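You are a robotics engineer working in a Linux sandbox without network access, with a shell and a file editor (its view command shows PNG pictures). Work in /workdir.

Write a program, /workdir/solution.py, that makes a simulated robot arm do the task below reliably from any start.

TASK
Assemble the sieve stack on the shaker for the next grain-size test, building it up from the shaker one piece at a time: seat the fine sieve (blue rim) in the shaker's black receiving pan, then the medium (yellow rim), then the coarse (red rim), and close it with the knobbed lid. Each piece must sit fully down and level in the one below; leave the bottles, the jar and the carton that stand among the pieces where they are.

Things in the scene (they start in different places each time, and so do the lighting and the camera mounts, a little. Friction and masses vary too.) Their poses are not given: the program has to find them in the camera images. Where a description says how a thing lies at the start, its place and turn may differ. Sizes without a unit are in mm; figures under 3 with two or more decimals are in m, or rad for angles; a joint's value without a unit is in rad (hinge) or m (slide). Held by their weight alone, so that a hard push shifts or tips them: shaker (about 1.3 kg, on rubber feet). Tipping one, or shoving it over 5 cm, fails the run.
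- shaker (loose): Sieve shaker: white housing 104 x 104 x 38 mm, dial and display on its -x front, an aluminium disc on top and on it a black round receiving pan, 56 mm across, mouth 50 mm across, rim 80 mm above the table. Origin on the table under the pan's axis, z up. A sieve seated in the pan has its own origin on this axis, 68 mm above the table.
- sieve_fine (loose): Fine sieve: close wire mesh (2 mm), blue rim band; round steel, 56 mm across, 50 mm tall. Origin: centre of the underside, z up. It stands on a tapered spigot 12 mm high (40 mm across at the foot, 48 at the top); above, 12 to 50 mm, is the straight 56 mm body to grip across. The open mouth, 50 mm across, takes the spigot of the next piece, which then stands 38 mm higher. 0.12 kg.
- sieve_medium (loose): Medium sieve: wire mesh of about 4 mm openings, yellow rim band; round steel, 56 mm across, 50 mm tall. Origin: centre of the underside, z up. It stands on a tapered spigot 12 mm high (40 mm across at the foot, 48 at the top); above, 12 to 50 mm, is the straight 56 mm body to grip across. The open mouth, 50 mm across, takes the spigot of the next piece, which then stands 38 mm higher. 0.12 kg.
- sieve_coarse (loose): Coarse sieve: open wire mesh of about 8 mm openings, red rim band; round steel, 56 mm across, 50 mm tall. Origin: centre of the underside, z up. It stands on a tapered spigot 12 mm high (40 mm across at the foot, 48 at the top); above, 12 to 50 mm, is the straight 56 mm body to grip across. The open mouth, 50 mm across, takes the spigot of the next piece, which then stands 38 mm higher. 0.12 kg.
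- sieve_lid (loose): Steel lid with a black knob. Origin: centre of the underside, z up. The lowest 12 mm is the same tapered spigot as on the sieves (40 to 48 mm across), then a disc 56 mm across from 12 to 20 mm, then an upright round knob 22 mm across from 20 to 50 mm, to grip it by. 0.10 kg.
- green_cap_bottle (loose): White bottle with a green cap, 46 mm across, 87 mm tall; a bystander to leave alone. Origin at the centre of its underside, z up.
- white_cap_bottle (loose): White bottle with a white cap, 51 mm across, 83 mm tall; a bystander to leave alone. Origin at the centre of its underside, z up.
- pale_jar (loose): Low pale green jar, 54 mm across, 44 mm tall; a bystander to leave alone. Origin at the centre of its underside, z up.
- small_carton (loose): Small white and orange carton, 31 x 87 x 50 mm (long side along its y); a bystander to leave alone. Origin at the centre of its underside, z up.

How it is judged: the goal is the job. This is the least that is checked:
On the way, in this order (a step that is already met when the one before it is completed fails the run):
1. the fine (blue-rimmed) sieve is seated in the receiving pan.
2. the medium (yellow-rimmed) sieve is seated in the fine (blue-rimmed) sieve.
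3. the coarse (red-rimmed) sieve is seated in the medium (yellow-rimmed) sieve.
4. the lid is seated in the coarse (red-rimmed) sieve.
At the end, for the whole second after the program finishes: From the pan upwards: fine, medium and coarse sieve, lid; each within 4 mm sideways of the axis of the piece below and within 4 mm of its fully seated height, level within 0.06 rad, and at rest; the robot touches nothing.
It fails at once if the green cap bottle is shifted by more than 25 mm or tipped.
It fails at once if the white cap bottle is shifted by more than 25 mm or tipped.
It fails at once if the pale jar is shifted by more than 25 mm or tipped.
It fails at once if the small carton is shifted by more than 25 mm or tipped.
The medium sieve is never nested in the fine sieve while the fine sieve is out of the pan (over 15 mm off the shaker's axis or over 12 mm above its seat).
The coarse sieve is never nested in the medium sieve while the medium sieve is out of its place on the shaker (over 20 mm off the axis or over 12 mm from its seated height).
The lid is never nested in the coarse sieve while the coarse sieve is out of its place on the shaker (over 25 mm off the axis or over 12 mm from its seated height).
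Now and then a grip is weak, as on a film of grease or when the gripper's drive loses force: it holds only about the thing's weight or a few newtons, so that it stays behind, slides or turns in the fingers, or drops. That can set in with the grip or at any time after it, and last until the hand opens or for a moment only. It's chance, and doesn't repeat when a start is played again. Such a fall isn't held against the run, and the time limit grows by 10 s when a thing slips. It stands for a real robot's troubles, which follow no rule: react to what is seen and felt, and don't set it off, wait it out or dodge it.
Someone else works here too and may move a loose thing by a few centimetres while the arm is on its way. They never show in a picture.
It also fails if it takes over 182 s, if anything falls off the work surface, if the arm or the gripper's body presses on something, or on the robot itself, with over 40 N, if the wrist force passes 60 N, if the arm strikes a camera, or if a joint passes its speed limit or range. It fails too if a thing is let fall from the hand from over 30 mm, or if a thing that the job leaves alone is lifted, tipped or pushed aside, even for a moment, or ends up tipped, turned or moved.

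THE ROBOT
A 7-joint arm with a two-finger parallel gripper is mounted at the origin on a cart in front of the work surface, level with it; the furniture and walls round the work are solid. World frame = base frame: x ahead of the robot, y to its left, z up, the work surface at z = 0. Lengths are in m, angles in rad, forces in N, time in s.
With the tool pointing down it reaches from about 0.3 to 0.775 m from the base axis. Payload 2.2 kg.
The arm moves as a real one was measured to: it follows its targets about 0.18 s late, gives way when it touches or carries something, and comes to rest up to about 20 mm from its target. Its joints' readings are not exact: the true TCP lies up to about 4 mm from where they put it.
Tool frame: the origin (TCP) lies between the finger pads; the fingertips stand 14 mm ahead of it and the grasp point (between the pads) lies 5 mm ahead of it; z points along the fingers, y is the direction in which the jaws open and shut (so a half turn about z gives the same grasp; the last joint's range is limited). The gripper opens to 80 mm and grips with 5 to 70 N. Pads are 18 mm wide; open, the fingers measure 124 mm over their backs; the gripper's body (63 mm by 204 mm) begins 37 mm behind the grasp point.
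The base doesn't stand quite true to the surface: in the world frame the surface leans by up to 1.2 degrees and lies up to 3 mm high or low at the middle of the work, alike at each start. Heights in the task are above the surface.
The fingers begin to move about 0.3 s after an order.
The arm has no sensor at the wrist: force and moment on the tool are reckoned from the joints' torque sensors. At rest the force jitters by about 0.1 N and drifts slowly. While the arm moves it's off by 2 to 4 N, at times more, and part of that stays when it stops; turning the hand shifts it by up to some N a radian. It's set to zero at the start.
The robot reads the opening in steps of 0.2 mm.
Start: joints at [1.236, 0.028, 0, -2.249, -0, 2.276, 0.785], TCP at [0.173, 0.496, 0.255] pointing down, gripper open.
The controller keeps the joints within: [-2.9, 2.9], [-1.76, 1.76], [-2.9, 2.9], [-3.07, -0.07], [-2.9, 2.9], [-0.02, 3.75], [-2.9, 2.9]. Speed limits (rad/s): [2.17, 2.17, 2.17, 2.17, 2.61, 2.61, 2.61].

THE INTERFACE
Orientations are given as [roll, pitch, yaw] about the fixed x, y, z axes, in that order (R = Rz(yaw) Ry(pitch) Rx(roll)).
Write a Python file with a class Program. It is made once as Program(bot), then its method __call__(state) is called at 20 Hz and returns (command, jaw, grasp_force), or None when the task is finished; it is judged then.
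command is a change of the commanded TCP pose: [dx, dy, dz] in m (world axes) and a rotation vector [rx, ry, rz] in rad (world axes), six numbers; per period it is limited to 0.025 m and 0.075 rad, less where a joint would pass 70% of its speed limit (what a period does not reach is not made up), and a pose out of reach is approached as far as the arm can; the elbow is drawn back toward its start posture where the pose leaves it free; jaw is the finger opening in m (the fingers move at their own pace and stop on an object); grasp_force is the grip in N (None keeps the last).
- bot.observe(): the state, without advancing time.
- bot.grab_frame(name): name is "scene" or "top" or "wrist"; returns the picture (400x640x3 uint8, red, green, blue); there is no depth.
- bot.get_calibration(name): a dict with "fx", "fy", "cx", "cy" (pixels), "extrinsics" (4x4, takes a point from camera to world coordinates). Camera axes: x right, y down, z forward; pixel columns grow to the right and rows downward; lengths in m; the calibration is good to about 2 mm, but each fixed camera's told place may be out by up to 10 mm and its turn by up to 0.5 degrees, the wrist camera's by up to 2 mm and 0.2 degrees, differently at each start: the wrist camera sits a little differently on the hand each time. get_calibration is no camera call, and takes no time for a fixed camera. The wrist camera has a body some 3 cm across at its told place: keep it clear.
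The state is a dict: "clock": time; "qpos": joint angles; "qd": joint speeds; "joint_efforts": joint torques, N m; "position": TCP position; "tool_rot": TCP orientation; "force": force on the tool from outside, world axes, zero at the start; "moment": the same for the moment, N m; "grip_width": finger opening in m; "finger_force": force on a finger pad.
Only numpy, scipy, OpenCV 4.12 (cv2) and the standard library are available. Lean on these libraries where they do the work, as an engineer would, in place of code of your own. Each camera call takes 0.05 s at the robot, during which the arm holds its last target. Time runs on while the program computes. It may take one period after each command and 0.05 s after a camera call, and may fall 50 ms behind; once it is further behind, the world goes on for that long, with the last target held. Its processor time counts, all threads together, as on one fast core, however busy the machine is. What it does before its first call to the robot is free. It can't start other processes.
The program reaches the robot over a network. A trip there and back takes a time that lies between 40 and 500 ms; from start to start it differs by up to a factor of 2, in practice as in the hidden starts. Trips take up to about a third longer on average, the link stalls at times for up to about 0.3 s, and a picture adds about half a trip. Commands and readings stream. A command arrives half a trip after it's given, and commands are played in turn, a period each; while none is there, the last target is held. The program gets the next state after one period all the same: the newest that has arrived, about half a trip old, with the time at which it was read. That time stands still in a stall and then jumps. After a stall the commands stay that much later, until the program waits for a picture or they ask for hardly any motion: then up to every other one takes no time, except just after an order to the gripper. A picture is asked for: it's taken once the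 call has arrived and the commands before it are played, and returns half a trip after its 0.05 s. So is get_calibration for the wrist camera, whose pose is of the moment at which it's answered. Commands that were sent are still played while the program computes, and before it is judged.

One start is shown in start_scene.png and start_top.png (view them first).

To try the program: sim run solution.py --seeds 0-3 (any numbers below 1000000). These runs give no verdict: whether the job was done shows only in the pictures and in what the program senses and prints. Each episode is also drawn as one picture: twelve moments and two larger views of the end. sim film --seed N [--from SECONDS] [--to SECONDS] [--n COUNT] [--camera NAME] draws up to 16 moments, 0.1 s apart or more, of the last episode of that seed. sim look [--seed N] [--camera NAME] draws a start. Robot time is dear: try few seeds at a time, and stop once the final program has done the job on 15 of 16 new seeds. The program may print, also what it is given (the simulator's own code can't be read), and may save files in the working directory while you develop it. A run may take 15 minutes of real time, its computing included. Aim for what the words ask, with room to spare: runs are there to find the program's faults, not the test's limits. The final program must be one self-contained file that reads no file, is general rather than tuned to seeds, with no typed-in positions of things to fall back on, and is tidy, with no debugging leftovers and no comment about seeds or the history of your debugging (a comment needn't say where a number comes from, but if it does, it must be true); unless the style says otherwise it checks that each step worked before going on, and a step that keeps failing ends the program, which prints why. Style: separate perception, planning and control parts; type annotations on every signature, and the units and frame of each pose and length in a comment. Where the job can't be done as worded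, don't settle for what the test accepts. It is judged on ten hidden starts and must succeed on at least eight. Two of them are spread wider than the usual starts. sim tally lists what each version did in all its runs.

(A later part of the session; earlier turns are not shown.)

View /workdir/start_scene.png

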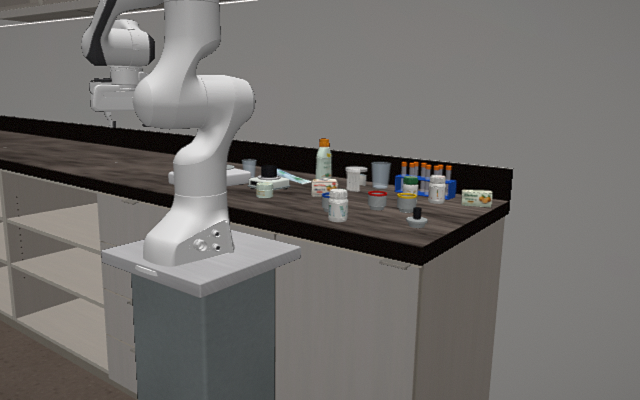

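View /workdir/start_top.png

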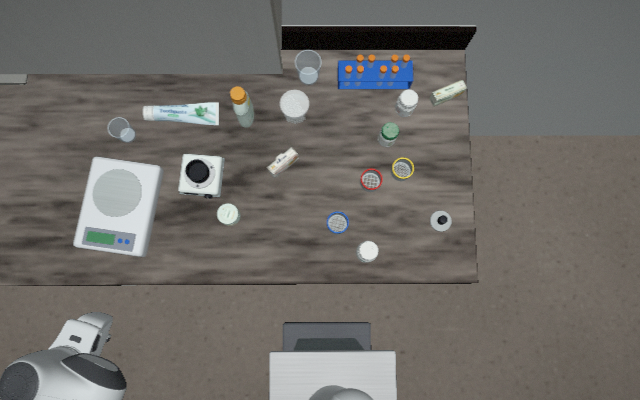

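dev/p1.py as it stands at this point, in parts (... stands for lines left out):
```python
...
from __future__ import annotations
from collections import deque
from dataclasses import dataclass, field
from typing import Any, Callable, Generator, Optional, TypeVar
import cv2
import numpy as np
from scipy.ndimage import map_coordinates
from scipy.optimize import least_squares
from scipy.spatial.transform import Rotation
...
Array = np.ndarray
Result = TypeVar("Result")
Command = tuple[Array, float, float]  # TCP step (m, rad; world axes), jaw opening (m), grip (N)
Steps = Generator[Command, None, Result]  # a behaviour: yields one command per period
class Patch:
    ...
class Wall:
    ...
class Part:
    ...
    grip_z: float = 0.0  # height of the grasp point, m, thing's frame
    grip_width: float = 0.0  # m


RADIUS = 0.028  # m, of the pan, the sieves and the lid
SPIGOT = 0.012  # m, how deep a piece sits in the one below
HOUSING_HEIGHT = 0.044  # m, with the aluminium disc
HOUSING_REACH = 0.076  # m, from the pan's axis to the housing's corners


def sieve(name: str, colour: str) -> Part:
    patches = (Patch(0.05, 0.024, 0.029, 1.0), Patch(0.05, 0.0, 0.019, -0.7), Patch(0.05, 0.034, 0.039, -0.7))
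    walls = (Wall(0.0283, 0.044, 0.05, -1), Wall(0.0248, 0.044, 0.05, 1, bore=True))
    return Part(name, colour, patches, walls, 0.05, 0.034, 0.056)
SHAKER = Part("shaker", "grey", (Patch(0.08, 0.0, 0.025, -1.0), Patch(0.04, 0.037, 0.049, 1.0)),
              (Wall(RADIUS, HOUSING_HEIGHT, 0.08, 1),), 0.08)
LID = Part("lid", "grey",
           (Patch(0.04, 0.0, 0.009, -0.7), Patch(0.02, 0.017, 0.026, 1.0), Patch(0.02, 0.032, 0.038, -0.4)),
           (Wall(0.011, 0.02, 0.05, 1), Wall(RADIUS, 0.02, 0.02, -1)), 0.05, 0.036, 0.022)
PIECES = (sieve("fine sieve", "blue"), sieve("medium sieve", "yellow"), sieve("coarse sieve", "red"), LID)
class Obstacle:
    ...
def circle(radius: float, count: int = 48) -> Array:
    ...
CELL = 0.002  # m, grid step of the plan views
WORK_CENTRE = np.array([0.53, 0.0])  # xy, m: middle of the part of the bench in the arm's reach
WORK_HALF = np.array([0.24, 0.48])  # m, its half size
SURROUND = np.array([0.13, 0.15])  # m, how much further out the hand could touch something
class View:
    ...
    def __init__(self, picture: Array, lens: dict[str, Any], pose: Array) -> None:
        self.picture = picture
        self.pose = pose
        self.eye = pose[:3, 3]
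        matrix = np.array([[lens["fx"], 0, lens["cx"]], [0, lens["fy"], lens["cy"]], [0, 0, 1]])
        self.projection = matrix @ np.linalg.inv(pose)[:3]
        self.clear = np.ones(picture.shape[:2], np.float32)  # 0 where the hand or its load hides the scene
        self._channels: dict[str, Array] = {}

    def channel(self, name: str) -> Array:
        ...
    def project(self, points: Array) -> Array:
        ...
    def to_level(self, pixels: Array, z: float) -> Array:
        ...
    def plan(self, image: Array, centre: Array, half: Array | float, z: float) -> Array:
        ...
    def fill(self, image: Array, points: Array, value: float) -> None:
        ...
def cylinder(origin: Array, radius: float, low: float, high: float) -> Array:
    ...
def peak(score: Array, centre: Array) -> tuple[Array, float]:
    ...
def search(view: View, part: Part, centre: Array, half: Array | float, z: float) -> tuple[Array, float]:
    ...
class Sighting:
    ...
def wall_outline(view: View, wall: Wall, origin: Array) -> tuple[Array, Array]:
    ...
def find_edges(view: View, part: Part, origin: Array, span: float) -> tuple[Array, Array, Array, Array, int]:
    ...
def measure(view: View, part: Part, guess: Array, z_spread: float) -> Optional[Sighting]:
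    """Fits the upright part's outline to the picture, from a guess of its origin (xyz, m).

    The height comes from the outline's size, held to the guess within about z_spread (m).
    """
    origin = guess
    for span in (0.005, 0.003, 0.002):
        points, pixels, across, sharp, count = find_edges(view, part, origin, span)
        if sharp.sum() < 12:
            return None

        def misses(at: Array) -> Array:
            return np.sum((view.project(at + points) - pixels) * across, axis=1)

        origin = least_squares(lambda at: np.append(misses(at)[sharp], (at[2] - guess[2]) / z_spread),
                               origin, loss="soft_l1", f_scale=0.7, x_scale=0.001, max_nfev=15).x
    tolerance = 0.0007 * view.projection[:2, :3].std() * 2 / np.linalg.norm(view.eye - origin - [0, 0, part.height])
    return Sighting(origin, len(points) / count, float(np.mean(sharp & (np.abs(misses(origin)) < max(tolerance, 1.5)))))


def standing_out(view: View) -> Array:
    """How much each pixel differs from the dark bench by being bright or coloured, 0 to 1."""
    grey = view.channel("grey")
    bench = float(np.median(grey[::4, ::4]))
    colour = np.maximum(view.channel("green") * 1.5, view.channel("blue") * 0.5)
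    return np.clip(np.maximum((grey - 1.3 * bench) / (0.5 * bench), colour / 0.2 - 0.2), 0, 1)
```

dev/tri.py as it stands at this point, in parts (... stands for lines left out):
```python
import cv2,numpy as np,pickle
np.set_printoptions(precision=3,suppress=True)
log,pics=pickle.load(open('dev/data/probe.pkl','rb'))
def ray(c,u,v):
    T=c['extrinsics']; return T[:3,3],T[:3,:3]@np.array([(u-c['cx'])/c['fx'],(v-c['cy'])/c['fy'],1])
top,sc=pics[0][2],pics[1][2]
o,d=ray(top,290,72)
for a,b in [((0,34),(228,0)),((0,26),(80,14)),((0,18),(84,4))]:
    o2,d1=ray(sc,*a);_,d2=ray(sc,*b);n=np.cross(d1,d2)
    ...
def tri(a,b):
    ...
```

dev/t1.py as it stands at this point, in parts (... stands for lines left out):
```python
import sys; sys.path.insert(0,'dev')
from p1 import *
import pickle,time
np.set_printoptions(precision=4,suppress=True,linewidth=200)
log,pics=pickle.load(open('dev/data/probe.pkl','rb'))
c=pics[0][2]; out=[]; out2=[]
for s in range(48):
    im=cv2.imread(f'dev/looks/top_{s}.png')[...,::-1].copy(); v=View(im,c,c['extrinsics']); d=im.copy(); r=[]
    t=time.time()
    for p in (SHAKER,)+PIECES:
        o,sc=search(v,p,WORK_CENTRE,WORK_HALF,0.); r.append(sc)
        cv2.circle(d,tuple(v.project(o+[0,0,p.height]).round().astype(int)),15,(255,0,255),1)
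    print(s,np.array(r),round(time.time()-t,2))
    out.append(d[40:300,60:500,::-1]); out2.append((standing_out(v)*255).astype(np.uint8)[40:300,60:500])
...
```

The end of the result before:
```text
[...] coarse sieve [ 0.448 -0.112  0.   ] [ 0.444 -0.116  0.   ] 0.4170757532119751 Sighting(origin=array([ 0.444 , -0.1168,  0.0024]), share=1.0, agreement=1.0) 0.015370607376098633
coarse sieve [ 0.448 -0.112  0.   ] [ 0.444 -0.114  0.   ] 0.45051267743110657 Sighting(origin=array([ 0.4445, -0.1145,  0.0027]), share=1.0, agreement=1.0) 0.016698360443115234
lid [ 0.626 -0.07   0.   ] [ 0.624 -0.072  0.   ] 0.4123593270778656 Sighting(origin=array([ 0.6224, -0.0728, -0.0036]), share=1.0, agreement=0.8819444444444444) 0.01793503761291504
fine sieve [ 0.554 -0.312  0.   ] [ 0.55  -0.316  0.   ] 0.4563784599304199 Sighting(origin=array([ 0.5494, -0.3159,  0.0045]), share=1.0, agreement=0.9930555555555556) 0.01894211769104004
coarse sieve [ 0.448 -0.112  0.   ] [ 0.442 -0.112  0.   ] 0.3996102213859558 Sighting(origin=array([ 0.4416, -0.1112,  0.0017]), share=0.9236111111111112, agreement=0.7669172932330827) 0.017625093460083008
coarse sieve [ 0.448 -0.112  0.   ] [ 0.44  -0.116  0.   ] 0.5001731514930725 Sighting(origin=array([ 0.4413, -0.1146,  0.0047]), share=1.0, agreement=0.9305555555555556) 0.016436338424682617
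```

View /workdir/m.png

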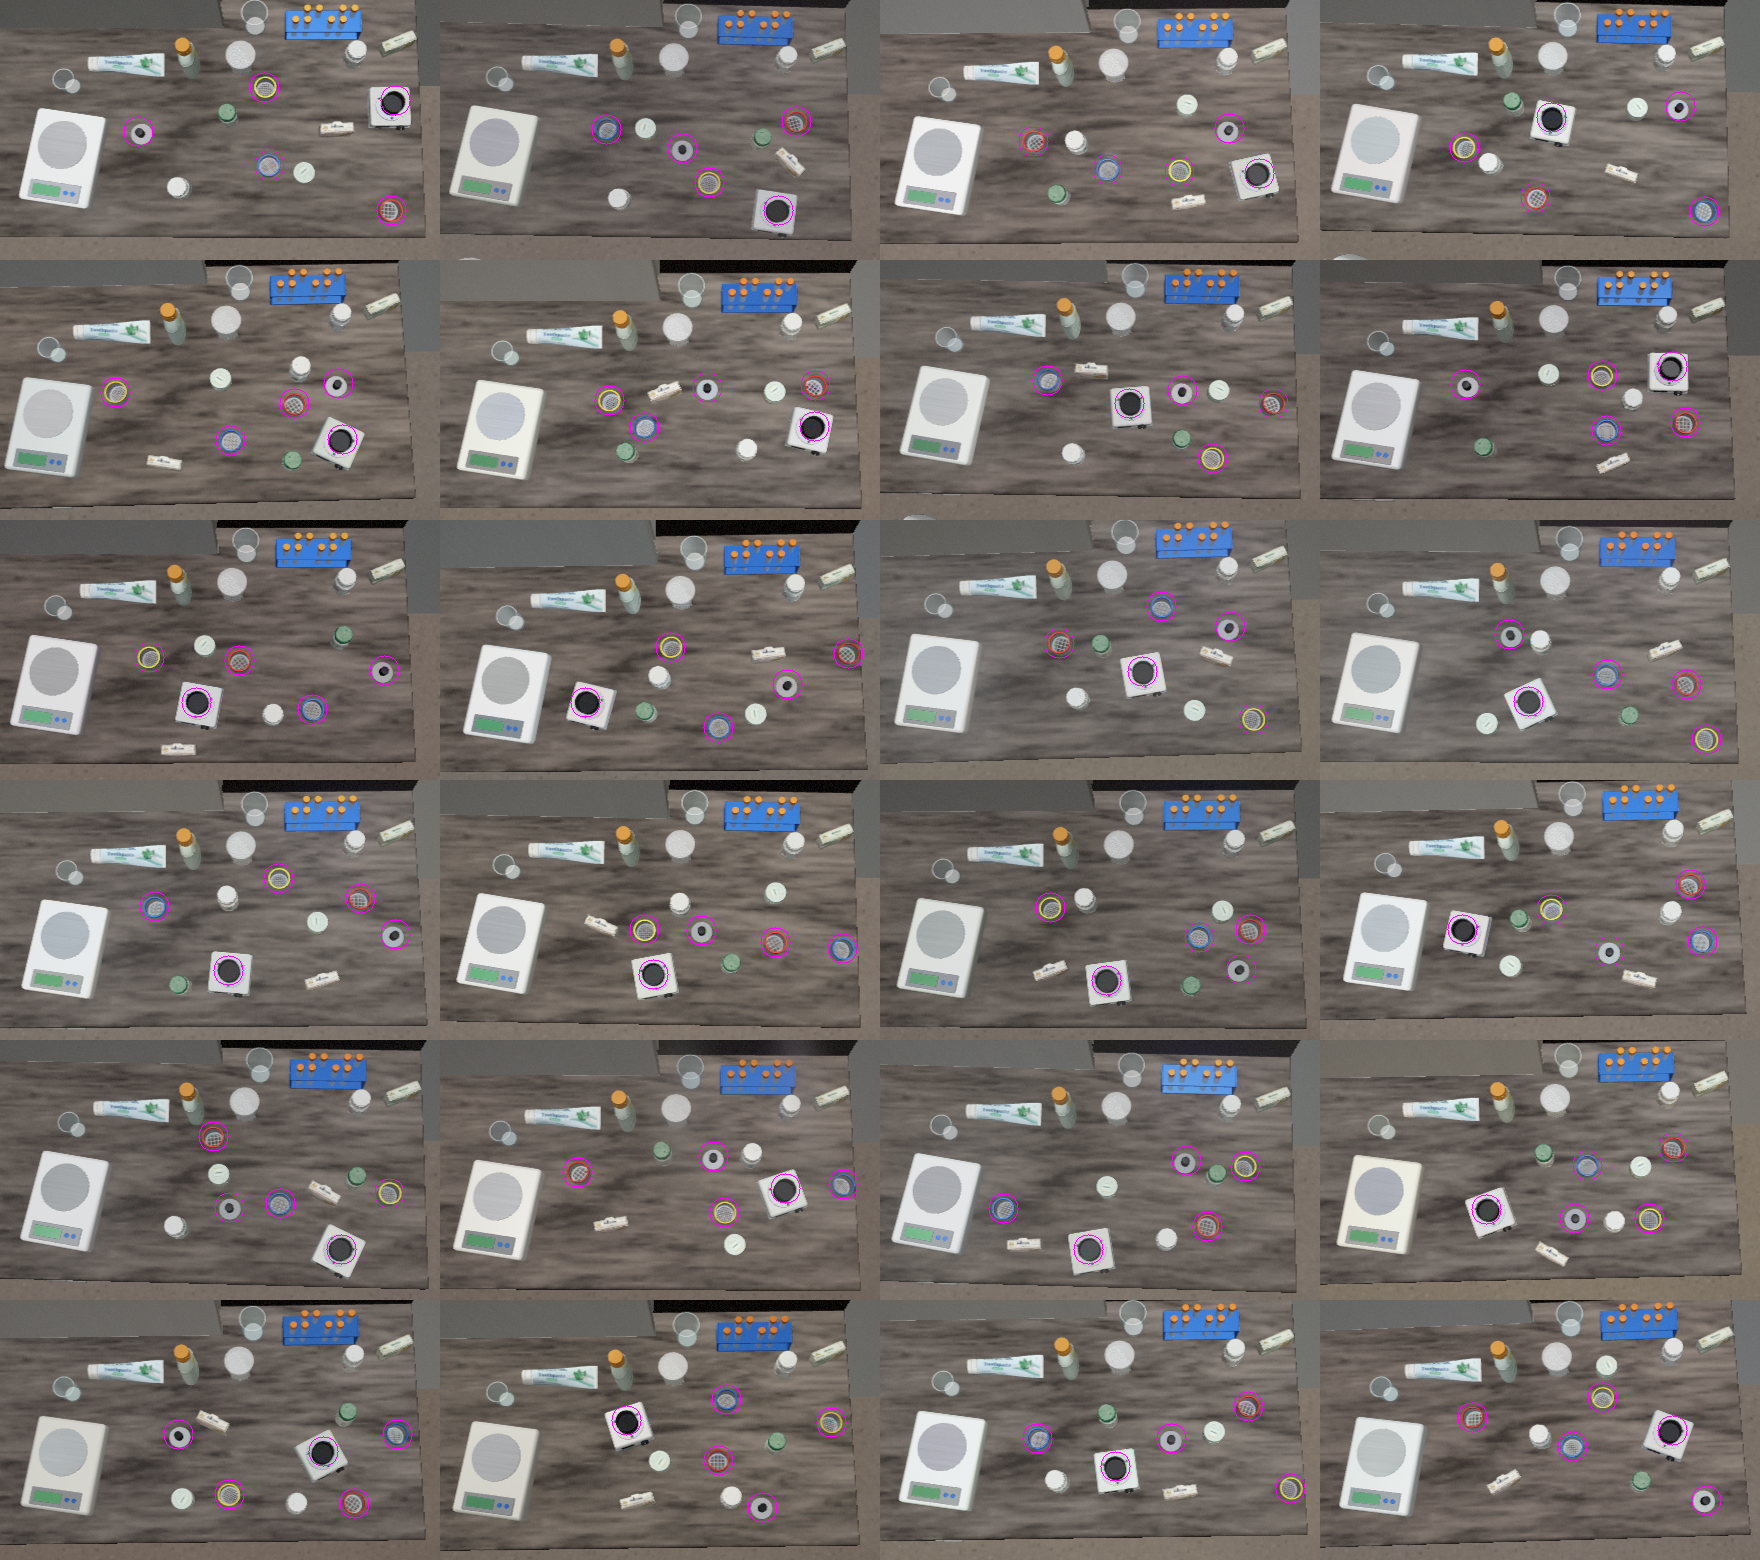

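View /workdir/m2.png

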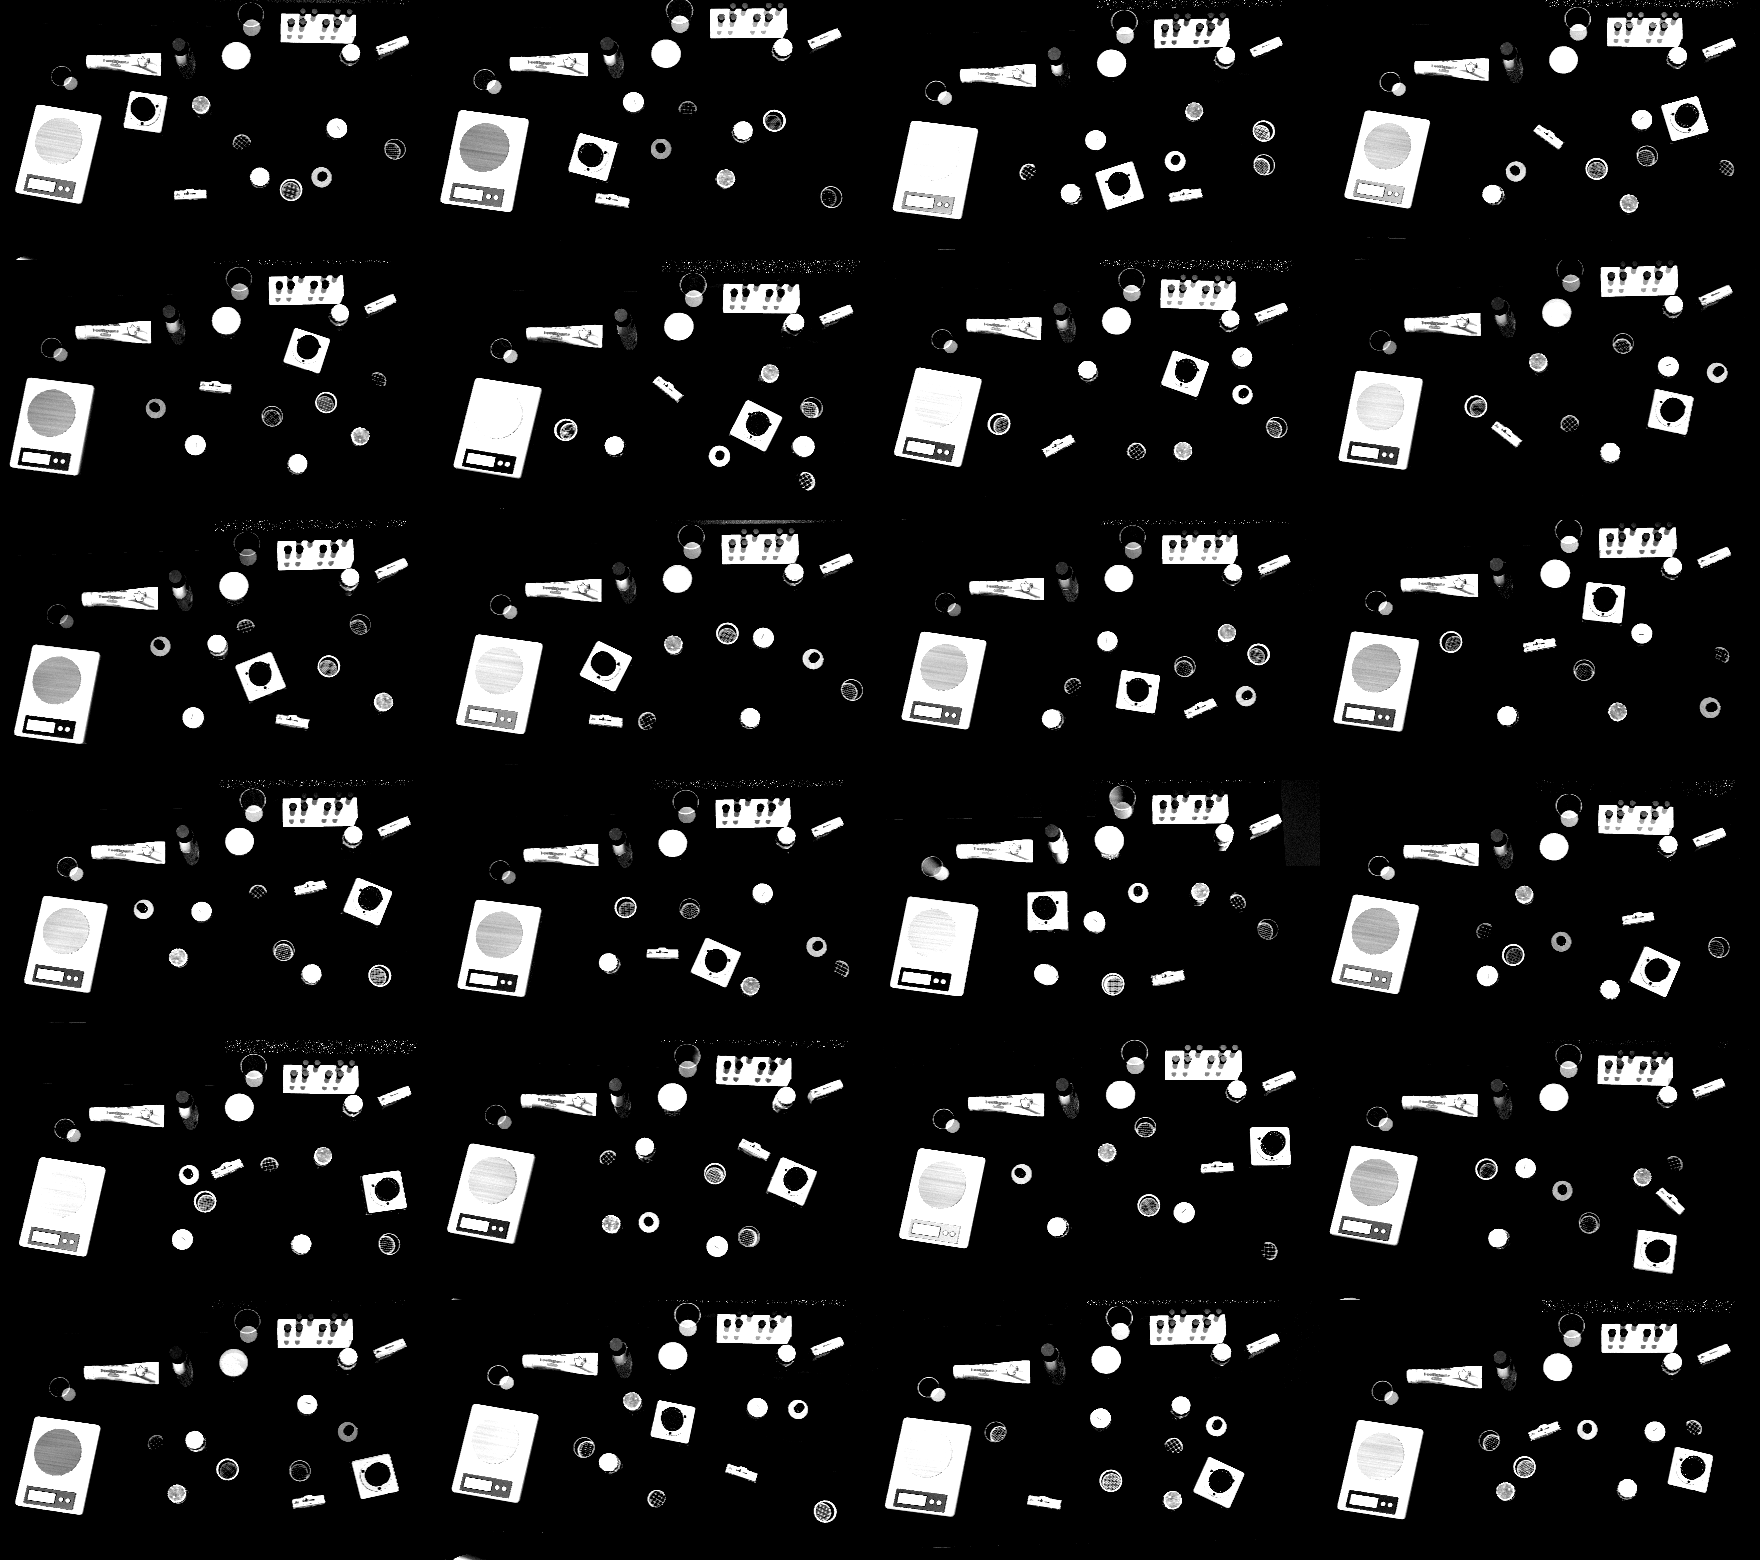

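```bash
cd /workdir; python3 - <<'E'
s=open('dev/p1.py').read()
s=s[:s.index('def standing_out')]
s=s.replace('''    tolerance = 0.0007 * view.projection[:2, :3].std() * 2 / np.linalg.norm(view.eye - origin - [0, 0, part.height])
''','''    tolerance = 0.0007 * view.focal / np.linalg.norm(view.eye - origin - [0, 0, part.height])  # pixels
''').replace('''        self.eye = pose[:3, 3]
''','''        self.eye = pose[:3, 3]
        self.focal = lens["fx"]
''').replace("        self.pose = pose\n","")
s+='''def standing_out(view: View) -> Array:
    """How much each pixel differs from the dark bench by being bright or coloured, 0 to 1."""
    value = view.picture.max(axis=2).astype(np.float32)
    bench = float(np.median(value[::4, ::4]))
    return np.clip(np.maximum((value / bench - 1.3) * 2, view.channel("green") * 7.5 - 0.2), 0, 1)


def outline_of(polygon: Array) -> Array:
    """Points (n, 2) at most 4 mm apart along the convex hull of points (m, 2), m."""
    corners = cv2.convexHull(np.float32(polygon))[:, 0].astype(float)
    return np.vstack([np.linspace(a, b, int(np.linalg.norm(b - a) / 0.004) + 1, endpoint=False)
                      for a, b in zip(corners, np.roll(corners, -1, axis=0))])


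def find_housing(view: View, origin: Array) -> Array:
    """Outline (n, 2), m, of the shaker's housing about its origin, from the turn of its white square."""
    bright = view.plan(standing_out(view), origin[:2], HOUSING_REACH, origin[2] + 0.038)
    y, x = (np.indices(bright.shape) - len(bright) // 2) * CELL
    corner_zone = (np.hypot(x, y) > 0.055) & (np.hypot(x, y) < 0.070)
    turn = np.angle(np.sum((bright * np.exp(4j * np.arctan2(y, x)))[corner_zone])) / 4
    angles = turn + np.arange(4) * np.pi / 2
    return outline_of(HOUSING_REACH * np.column_stack([np.cos(angles), np.sin(angles)]))


def find_obstacles(view: View, origins: dict[Part, Array]) -> list[Obstacle]:
    """Everything on the bench other than the parts at the given origins (xyz, m), from the top camera.

    One picture gives no heights, so they come from what a thing's size and tint say it is.
    """
    standing = standing_out(view)
    mask = (standing > 0.5).astype(np.uint8)
    for part, origin in origins.items():
        if part is SHAKER:
            housing = find_housing(view, origin) * 1.12
            view.fill(mask, origin + np.vstack([np.insert(housing, 2, z, axis=1) for z in (0.0, 0.04)]), 0)
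        else:
            view.fill(mask, cylinder(origin, RADIUS + 0.004, 0.0, part.height), 0)
    mask = cv2.morphologyEx(mask, cv2.MORPH_CLOSE, np.ones((3, 3), np.uint8))
    mask = cv2.morphologyEx(mask, cv2.MORPH_OPEN, np.ones((3, 3), np.uint8))

    obstacles, pale = [], []
    for contour in cv2.findContours(mask, cv2.RETR_EXTERNAL, cv2.CHAIN_APPROX_NONE)[0]:
        pixels = contour[:, 0]
        points = view.to_level(pixels, 0.06)
        if len(pixels) < 20 or not np.all(np.abs(points - WORK_CENTRE) < WORK_HALF + SURROUND, axis=1).any():
            continue
        narrow, wide = np.sort(cv2.minAreaRect(np.float32(points))[1]) + 0.003
        rgb = np.median(view.picture[cv2.drawContours(np.zeros_like(mask), [contour], 0, 1, -1) > 0], axis=0)
        is_round = narrow > 0.038 and wide < 0.075 and rgb[0] < 1.4 * rgb[2]
        if is_round:
            height = BOTTLE_HEIGHT
            centre = view.to_level(pixels, height - 0.006).mean(axis=0)
            outline = circle(max(narrow / 2, 0.025))
        else:
            is_low = narrow > 0.12 or (narrow < 0.05 and 0.075 < wide < 0.105 and rgb.min() > 0.75 * rgb.max())
            height = LOW_HEIGHT if is_low else UNKNOWN_HEIGHT
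            points = np.vstack([view.to_level(pixels, z) for z in (0.04, height)])
            centre = points.mean(axis=0)
            outline = outline_of(points - centre)
            outline *= 1 + 0.004 / np.linalg.norm(outline, axis=1, keepdims=True)
        obstacle = Obstacle(centre, outline, height)
        if is_round and rgb.min() > 0.8 * rgb.max():
            pale.append((float(2 * rgb[1] - rgb[0] - rgb[2]) / rgb[1], obstacle, pixels))
        if wide < 0.105 and height < UNKNOWN_HEIGHT:
            obstacle.portrait = np.empty(0)
        obstacles.append(obstacle)

    pale.sort(key=lambda entry: -entry[0])
    if DEBUG: print([round(p[0],3) for p in pale])
    if len(pale) > 1 and pale[0][0] - pale[1][0] > 0.025:  # clearly greener than the white bottles: the jar
        _, jar, pixels = pale[0]
        jar.centre, jar.outline, jar.height = view.to_level(pixels, 0.04).mean(axis=0), circle(0.028), JAR_HEIGHT
    for obstacle in obstacles:
        if obstacle.portrait is not None:
            obstacle.portrait = view.plan(standing, obstacle.centre, np.abs(obstacle.outline).max(axis=0) + 0.008,
                                          obstacle.height)
    return obstacles


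def track(view: View, standing: Array, obstacle: Obstacle, bench_z: float) -> Optional[Array]:
    """Where (xy, m) the obstacle's top now is in a wrist picture, or None if it is not plainly there."""
    portrait = obstacle.portrait
    half = (np.array(portrait.shape[::-1]) // 2) * CELL + 0.06
    shown, clear = (view.plan(image, obstacle.centre, half, bench_z + obstacle.height)
                    for image in (standing * view.clear, view.clear))
    inside = (portrait > 0.5).astype(np.float32)
    inside_seen, outside_seen, inside_lit, outside_lit = (
        cv2.matchTemplate(image, zone / zone.sum(), cv2.TM_CCORR)
        for image in (clear, np.minimum(2 * shown, 1)) for zone in (inside, 1 - inside))
    score = inside_lit / np.maximum(inside_seen, 0.6) - 0.5 * outside_lit / np.maximum(outside_seen, 0.3)
    shift = np.hypot(*(np.indices(score.shape) - len(score) // 2)) * CELL
    xy, value = peak(score - 2.0 * shift, obstacle.centre)
    if DEBUG: print('track',obstacle.centre,obstacle.height,(xy-obstacle.centre)*1e3,value)
    return xy if value > 0.65 else None


# ======================================================================================
# Planning
# ======================================================================================

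GRASP_AHEAD = 0.005  # m from the TCP to the grasp point
TIP_AHEAD = 0.014  # m from the TCP to the fingertips
JAW_MAX = 0.08  # m
TURN_RANGE = (-1.8, 2.3)  # rad, hand's yaw less its bearing from the base, within the last joint's range
CEILING = 0.29  # m, highest TCP that keeps the wrist under the wall cupboard


def hand_boxes(jaw: float) -> Array:
    """The hand as rows of (centre x, centre y, half x, half y, z of the underside), m, tool frame."""
    return np.array([[0.0, 0.0, 0.012, jaw / 2 + 0.022, TIP_AHEAD],  # fingers
                     [0.0, 0.0, 0.032, 0.102, GRASP_AHEAD - 0.037],  # body
                     [0.055, -0.02, 0.035, 0.03, -0.058]])  # camera and its bracket


def hand_gaps(xy: Array, yaw: float, jaw: float, points: Array) -> Array:
    """Sideways distance (m; negative inside) from each box of the hand at xy, pointing down, to points (n, 2+)."""
    c, s = np.cos(yaw), np.sin(yaw)
    local = (points[:, :2] - xy) @ np.array([[c, s], [s, -c]])
    boxes = hand_boxes(jaw)
    excess = np.abs(local - boxes[:, None, :2]) - boxes[:, None, 2:4]
    return np.linalg.norm(np.maximum(excess, 0), axis=2) + np.minimum(excess.max(axis=2), 0)


def clearance(tcp: Array, yaw: float, jaw: float, tops: Array) -> float:
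    """Room (m) round the hand coming straight down to tcp (xyz, m), among obstacles' top edges (n, 3)."""
    headroom = (tcp[2] - hand_boxes(jaw)[:, 4:5]) - tops[:, 2]
    gaps = hand_gaps(tcp[:2], yaw, jaw, tops)
    return float(np.min(gaps[headroom < 0.008], initial=1.0))


def choose_yaw(tcp: Array, jaw: float, tops: Array, wanted: float) -> tuple[float, float]:
    """The hand's yaw (rad) for working at tcp (xyz, m) and the room (m) it leaves: roomy first, then near wanted."""
    yaws = np.arctan2(tcp[1], tcp[0]) + np.arange(*TURN_RANGE, 0.05)
    near = tops[np.linalg.norm(tops[:, :2] - tcp[:2], axis=1) < 0.15]
    room = np.array([clearance(tcp, yaw, jaw, near) for yaw in yaws])
    best = np.argmax(np.minimum(room, 0.03) - 0.002 * np.abs(yaws - wanted))
    return float(yaws[best]), float(room[best])
'''
s=s.replace("HOUSING_REACH = 0.076","DEBUG=False\nBOTTLE_HEIGHT = 0.087  # m, the taller bottle\nJAR_HEIGHT = 0.044  # m\nLOW_HEIGHT = 0.05  # m, the carton, and broad flat equipment such as the balance\nUNKNOWN_HEIGHT = 0.18  # m, assumed for anything else\nHOUSING_REACH = 0.076")
open('dev/p2.py','w').write(s)
E
cat > dev/t2.py <<'E'
import sys; sys.path.insert(0,'dev')
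from p2 import *
import p2; p2.DEBUG=True
import pickle,time
np.set_printoptions(precision=3,suppress=True,linewidth=200)
log,pics=pickle.load(open('dev/data/probe.pkl','rb'))
c=pics[0][2]; out=[];allr=[]
for s in range(48):
    im=cv2.imread(f'dev/looks/top_{s}.png')[...,::-1].copy(); v=View(im,c,c['extrinsics']); d=im.copy(); r=[]
    O={p:search(v,p,WORK_CENTRE,WORK_HALF,0.)[0] for p in (SHAKER,)+PIECES}
    obs=find_obstacles(v,O)
    obs.append(Obstacle(O[SHAKER][:2],find_housing(v,O[SHAKER]),.044))
    for o in obs:
        col={.087:(255,0,0),.044:(0,255,0),.05:(0,0,255),.18:(255,0,255)}[o.height]
        cv2.polylines(d,[v.project(np.insert(o.outline+o.centre,2,o.height,axis=1)).round().astype(np.int32)],True,col)
    for i,p in enumerate(PIECES):
        L=obs+[Obstacle(O[q][:2],circle(.028),.05) for q in PIECES[i+1:]]+[Obstacle(O[SHAKER][:2],circle(.028),.08+.038*i)]
        tops=np.vstack([np.insert(o.outline+o.centre,2,o.height,axis=1) for o in L])
        y,room=choose_yaw(O[p]+[0,0,p.grip_z+.005],min(.08,p.grip_width+.024),tops,0); r.append(room*1e3)
        a=O[p]+[0,0,.07];e=np.array([-np.sin(y),np.cos(y),0])*.102
        cv2.line(d,*[tuple(v.project(a+k*e).round().astype(int)) for k in(1,-1)],(0,255,255))
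    print(s,np.array(r).round()); allr.append(min(r))
    out.append(d[40:300,60:500,::-1])
print(np.sort(allr))
cv2.imwrite('m.png',np.vstack([np.hstack(out[i:i+4]) for i in range(24,48,4)]))
cv2.imwrite('m2.png',np.vstack([np.hstack(out[i:i+4]) for i in range(0,24,4)]))
v=View(pics[0][1],c,c['extrinsics']);O={p:search(v,p,WORK_CENTRE,WORK_HALF,0.)[0] for p in (SHAKER,)+PIECES};obs=find_obstacles(v,O)
for k in (3,4,7,8,9):
    w=View(pics[k][1],pics[k][2],pics[k][2]['extrinsics']);print(k)
    for o in obs:
        if o.portrait is not None and np.linalg.norm(o.centre-w.eye[:2])<.2: track(w,standing_out(w),o,0.)
E
python3 dev/t2.py
```

View /workdir/m.png

View /workdir/m2.png

```text
[np.float64(0.349), np.float64(0.089), np.float64(0.072), np.float64(0.026)]
0 [45. 30. 30. 30.]
[np.float64(0.106), np.float64(0.055)]
1 [ 32.  25.  34. -18.]
[np.float64(0.327), np.float64(0.08), np.float64(0.017), np.float64(0.005)]
2 [39. 40. 32. 58.]
[np.float64(0.315), np.float64(0.073), np.float64(0.013)]
3 [31. 30. 31.  0.]
[np.float64(0.348), np.float64(0.085), np.float64(0.038), np.float64(0.018)]
4 [32. 43. 18. 34.]
[np.float64(0.335), np.float64(0.081), np.float64(0.014), np.float64(0.013), np.float64(0.01)]
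5 [31. 21. 33. 32.]
[np.float64(0.075), np.float64(0.014)]
6 [27. 68. 30. 32.]
[np.float64(0.337), np.float64(0.076), np.float64(0.018), np.float64(0.0)]
7 [  31. 1000.   14.   44.]
[np.float64(0.072), np.float64(0.034), np.float64(0.004)]
8 [  48. 1000.   30.   30.]
[np.float64(0.342), np.float64(0.072), np.float64(0.013), np.float64(0.0)]
9 [41. 30. 41. 22.]
[np.float64(0.341), np.float64(0.086), np.float64(0.021), np.float64(0.009)]
10 [50. 64. 87. 34.]
[np.float64(0.341), np.float64(0.083), np.float64(0.082), np.float64(0.013)]
11 [31. 31. 24. 32.]
[np.float64(0.344), np.float64(0.079), np.float64(0.018)]
12 [31. 52. 31. 26.]
[np.float64(0.331), np.float64(0.076), np.float64(0.018)]
13 [31. 30. 31. 32.]
[np.float64(0.331), np.float64(0.071), np.float64(0.013)]
14 [ 46.  83. -10. -15.]
[np.float64(0.323), np.float64(0.077), np.float64(0.013)]
15 [30. 52. 30. 30.]
[np.float64(0.076), np.float64(0.017), np.float64(0.014)]
16 [30. 32. 32. 34.]
[np.float64(0.329), np.float64(0.074), np.float64(0.067), np.float64(0.005)]
17 [  12.   45.   95. 1000.]
[np.float64(0.355), np.float64(0.087), np.float64(0.085), np.float64(0.021)]
18 [47. 30.  7. 12.]
[np.float64(0.327), np.float64(0.066), np.float64(0.004), np.float64(0.0)]
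19 [  13.   56.   31. 1000.]
[np.float64(0.359), np.float64(0.093), np.float64(0.023)]
20 [33. 34. 32. 13.]
[np.float64(0.335), np.float64(0.075), np.float64(0.011), np.float64(0.009), np.float64(0.0)]
21 [17. 35. 35. 92.]
[np.float64(0.078), np.float64(0.073), np.float64(0.018)]
22 [35. 32. 32. 15.]
[np.float64(0.348), np.float64(0.088), np.float64(0.022)]
23 [47. 29.  7. 32.]
[np.float64(0.337), np.float64(0.082), np.float64(0.022), np.float64(0.0)]
24 [  30.   -4. 1000.   33.]
[np.float64(0.325), np.float64(0.076), np.float64(0.009), np.float64(0.006), np.float64(0.0)]
25 [25. 49. 33. 32.]
[np.float64(0.321), np.float64(0.079), np.float64(0.007), np.float64(0.0)]
26 [33. 45. 21. 30.]
[np.float64(0.343), np.float64(0.081), np.float64(0.047), np.float64(0.017), np.float64(0.009)]
27 [1000.   26.   33.   31.]
[np.float64(0.348), np.float64(0.084), np.float64(0.022), np.float64(0.021)]
28 [71.  2. 31. 31.]
[np.float64(0.329), np.float64(0.078), np.float64(0.062), np.float64(0.017), np.float64(0.005)]
29 [27. 29. 22. 31.]
[np.float64(0.335), np.float64(0.072), np.float64(0.009), np.float64(0.005)]
30 [ 5. 33. 30. 31.]
[np.float64(0.074), np.float64(0.0), np.float64(0.0)]
31 [32. 31. 31. 19.]
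[np.float64(0.348), np.float64(0.075), np.float64(0.006), np.float64(0.005)]
32 [32. 32. 24. 73.]
[np.float64(0.34), np.float64(0.081), np.float64(0.032), np.float64(0.013)]
33 [  31.   12. 1000.   33.]
[np.float64(0.321), np.float64(0.082), np.float64(0.017), np.float64(0.014)]
34 [32. 32. 15. 42.]
[np.float64(0.329), np.float64(0.08), np.float64(0.022)]
35 [ 59. 100.  57.  -2.]
[np.float64(0.329), np.float64(0.086), np.float64(0.022), np.float64(0.018), np.float64(0.005)]
36 [   0.   31.   31. 1000.]
[np.float64(0.341), np.float64(0.089), np.float64(0.059), np.float64(0.026)]
37 [80. 16. 35. 28.]
[np.float64(0.081), np.float64(0.014), np.float64(0.006)]
38 [30.  1. 32. 30.]
[np.float64(0.079), np.float64(0.018), np.float64(0.01)]
39 [30. 28. 31. 34.]
[np.float64(0.344), np.float64(0.081), np.float64(0.053), np.float64(0.009)]
40 [ 32.  30. -14.  18.]
[np.float64(0.302), np.float64(0.075), np.float64(0.013)]
41 [30. 27. 21. 31.]
[np.float64(0.354), np.float64(0.087), np.float64(0.023), np.float64(0.017)]
42 [31. 31. 33. 32.]
[np.float64(0.074), np.float64(0.027), np.float64(0.013)]
43 [31. 30. 32. 31.]
[np.float64(0.083), np.float64(0.066), np.float64(0.014)]
44 [34. 30. 30. 18.]
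[np.float64(0.373), np.float64(0.095), np.float64(0.084), np.float64(0.027)]
45 [33. 58. 30. 27.]
[np.float64(0.083), np.float64(0.032), np.float64(0.017)]
46 [  31. 1000.   30.   33.]
[np.float64(0.339), np.float64(0.079), np.float64(0.071), np.float64(0.004)]
47 [ 29.  13. -12.  93.]
[-17.813 -15.284 -14.024 -12.035  -3.676  -1.53    0.029   0.464   0.65    1.576   4.999   6.505   6.609  11.724  12.218  12.531  13.042  14.411  15.099  15.489  15.634  17.06   18.426  18.439
  19.269  20.81   20.918  21.476  21.54   22.371  24.041  24.274  24.795  26.19   26.404  27.169  27.42   28.066  29.939  29.971  29.977  29.993  30.23   30.241  30.278  30.759  32.168  33.856]
[np.float64(0.343), np.float64(0.089), np.float64(0.061), np.float64(0.026)]
3
track [0.496 0.25 ] 0.044 [ -8. -16.] 0.8332940383441952
4
track [0.496 0.25 ] 0.044 [-12. -12.] 0.7854217533024842
track [0.633 0.169] 0.087 [0. 0.] 0.0
7
track [ 0.373 -0.172] 0.087 [16.  4.] 0.751504190601443
track [ 0.615 -0.177] 0.05 [0. 0.] 0.0
8
track [ 0.373 -0.172] 0.087 [24. 16.] 0.5872559666180278
track [ 0.615 -0.177] 0.05 [0. 0.] 0.0
9
track [ 0.615 -0.177] 0.05 [-6.  4.] 0.4173861175662196
```

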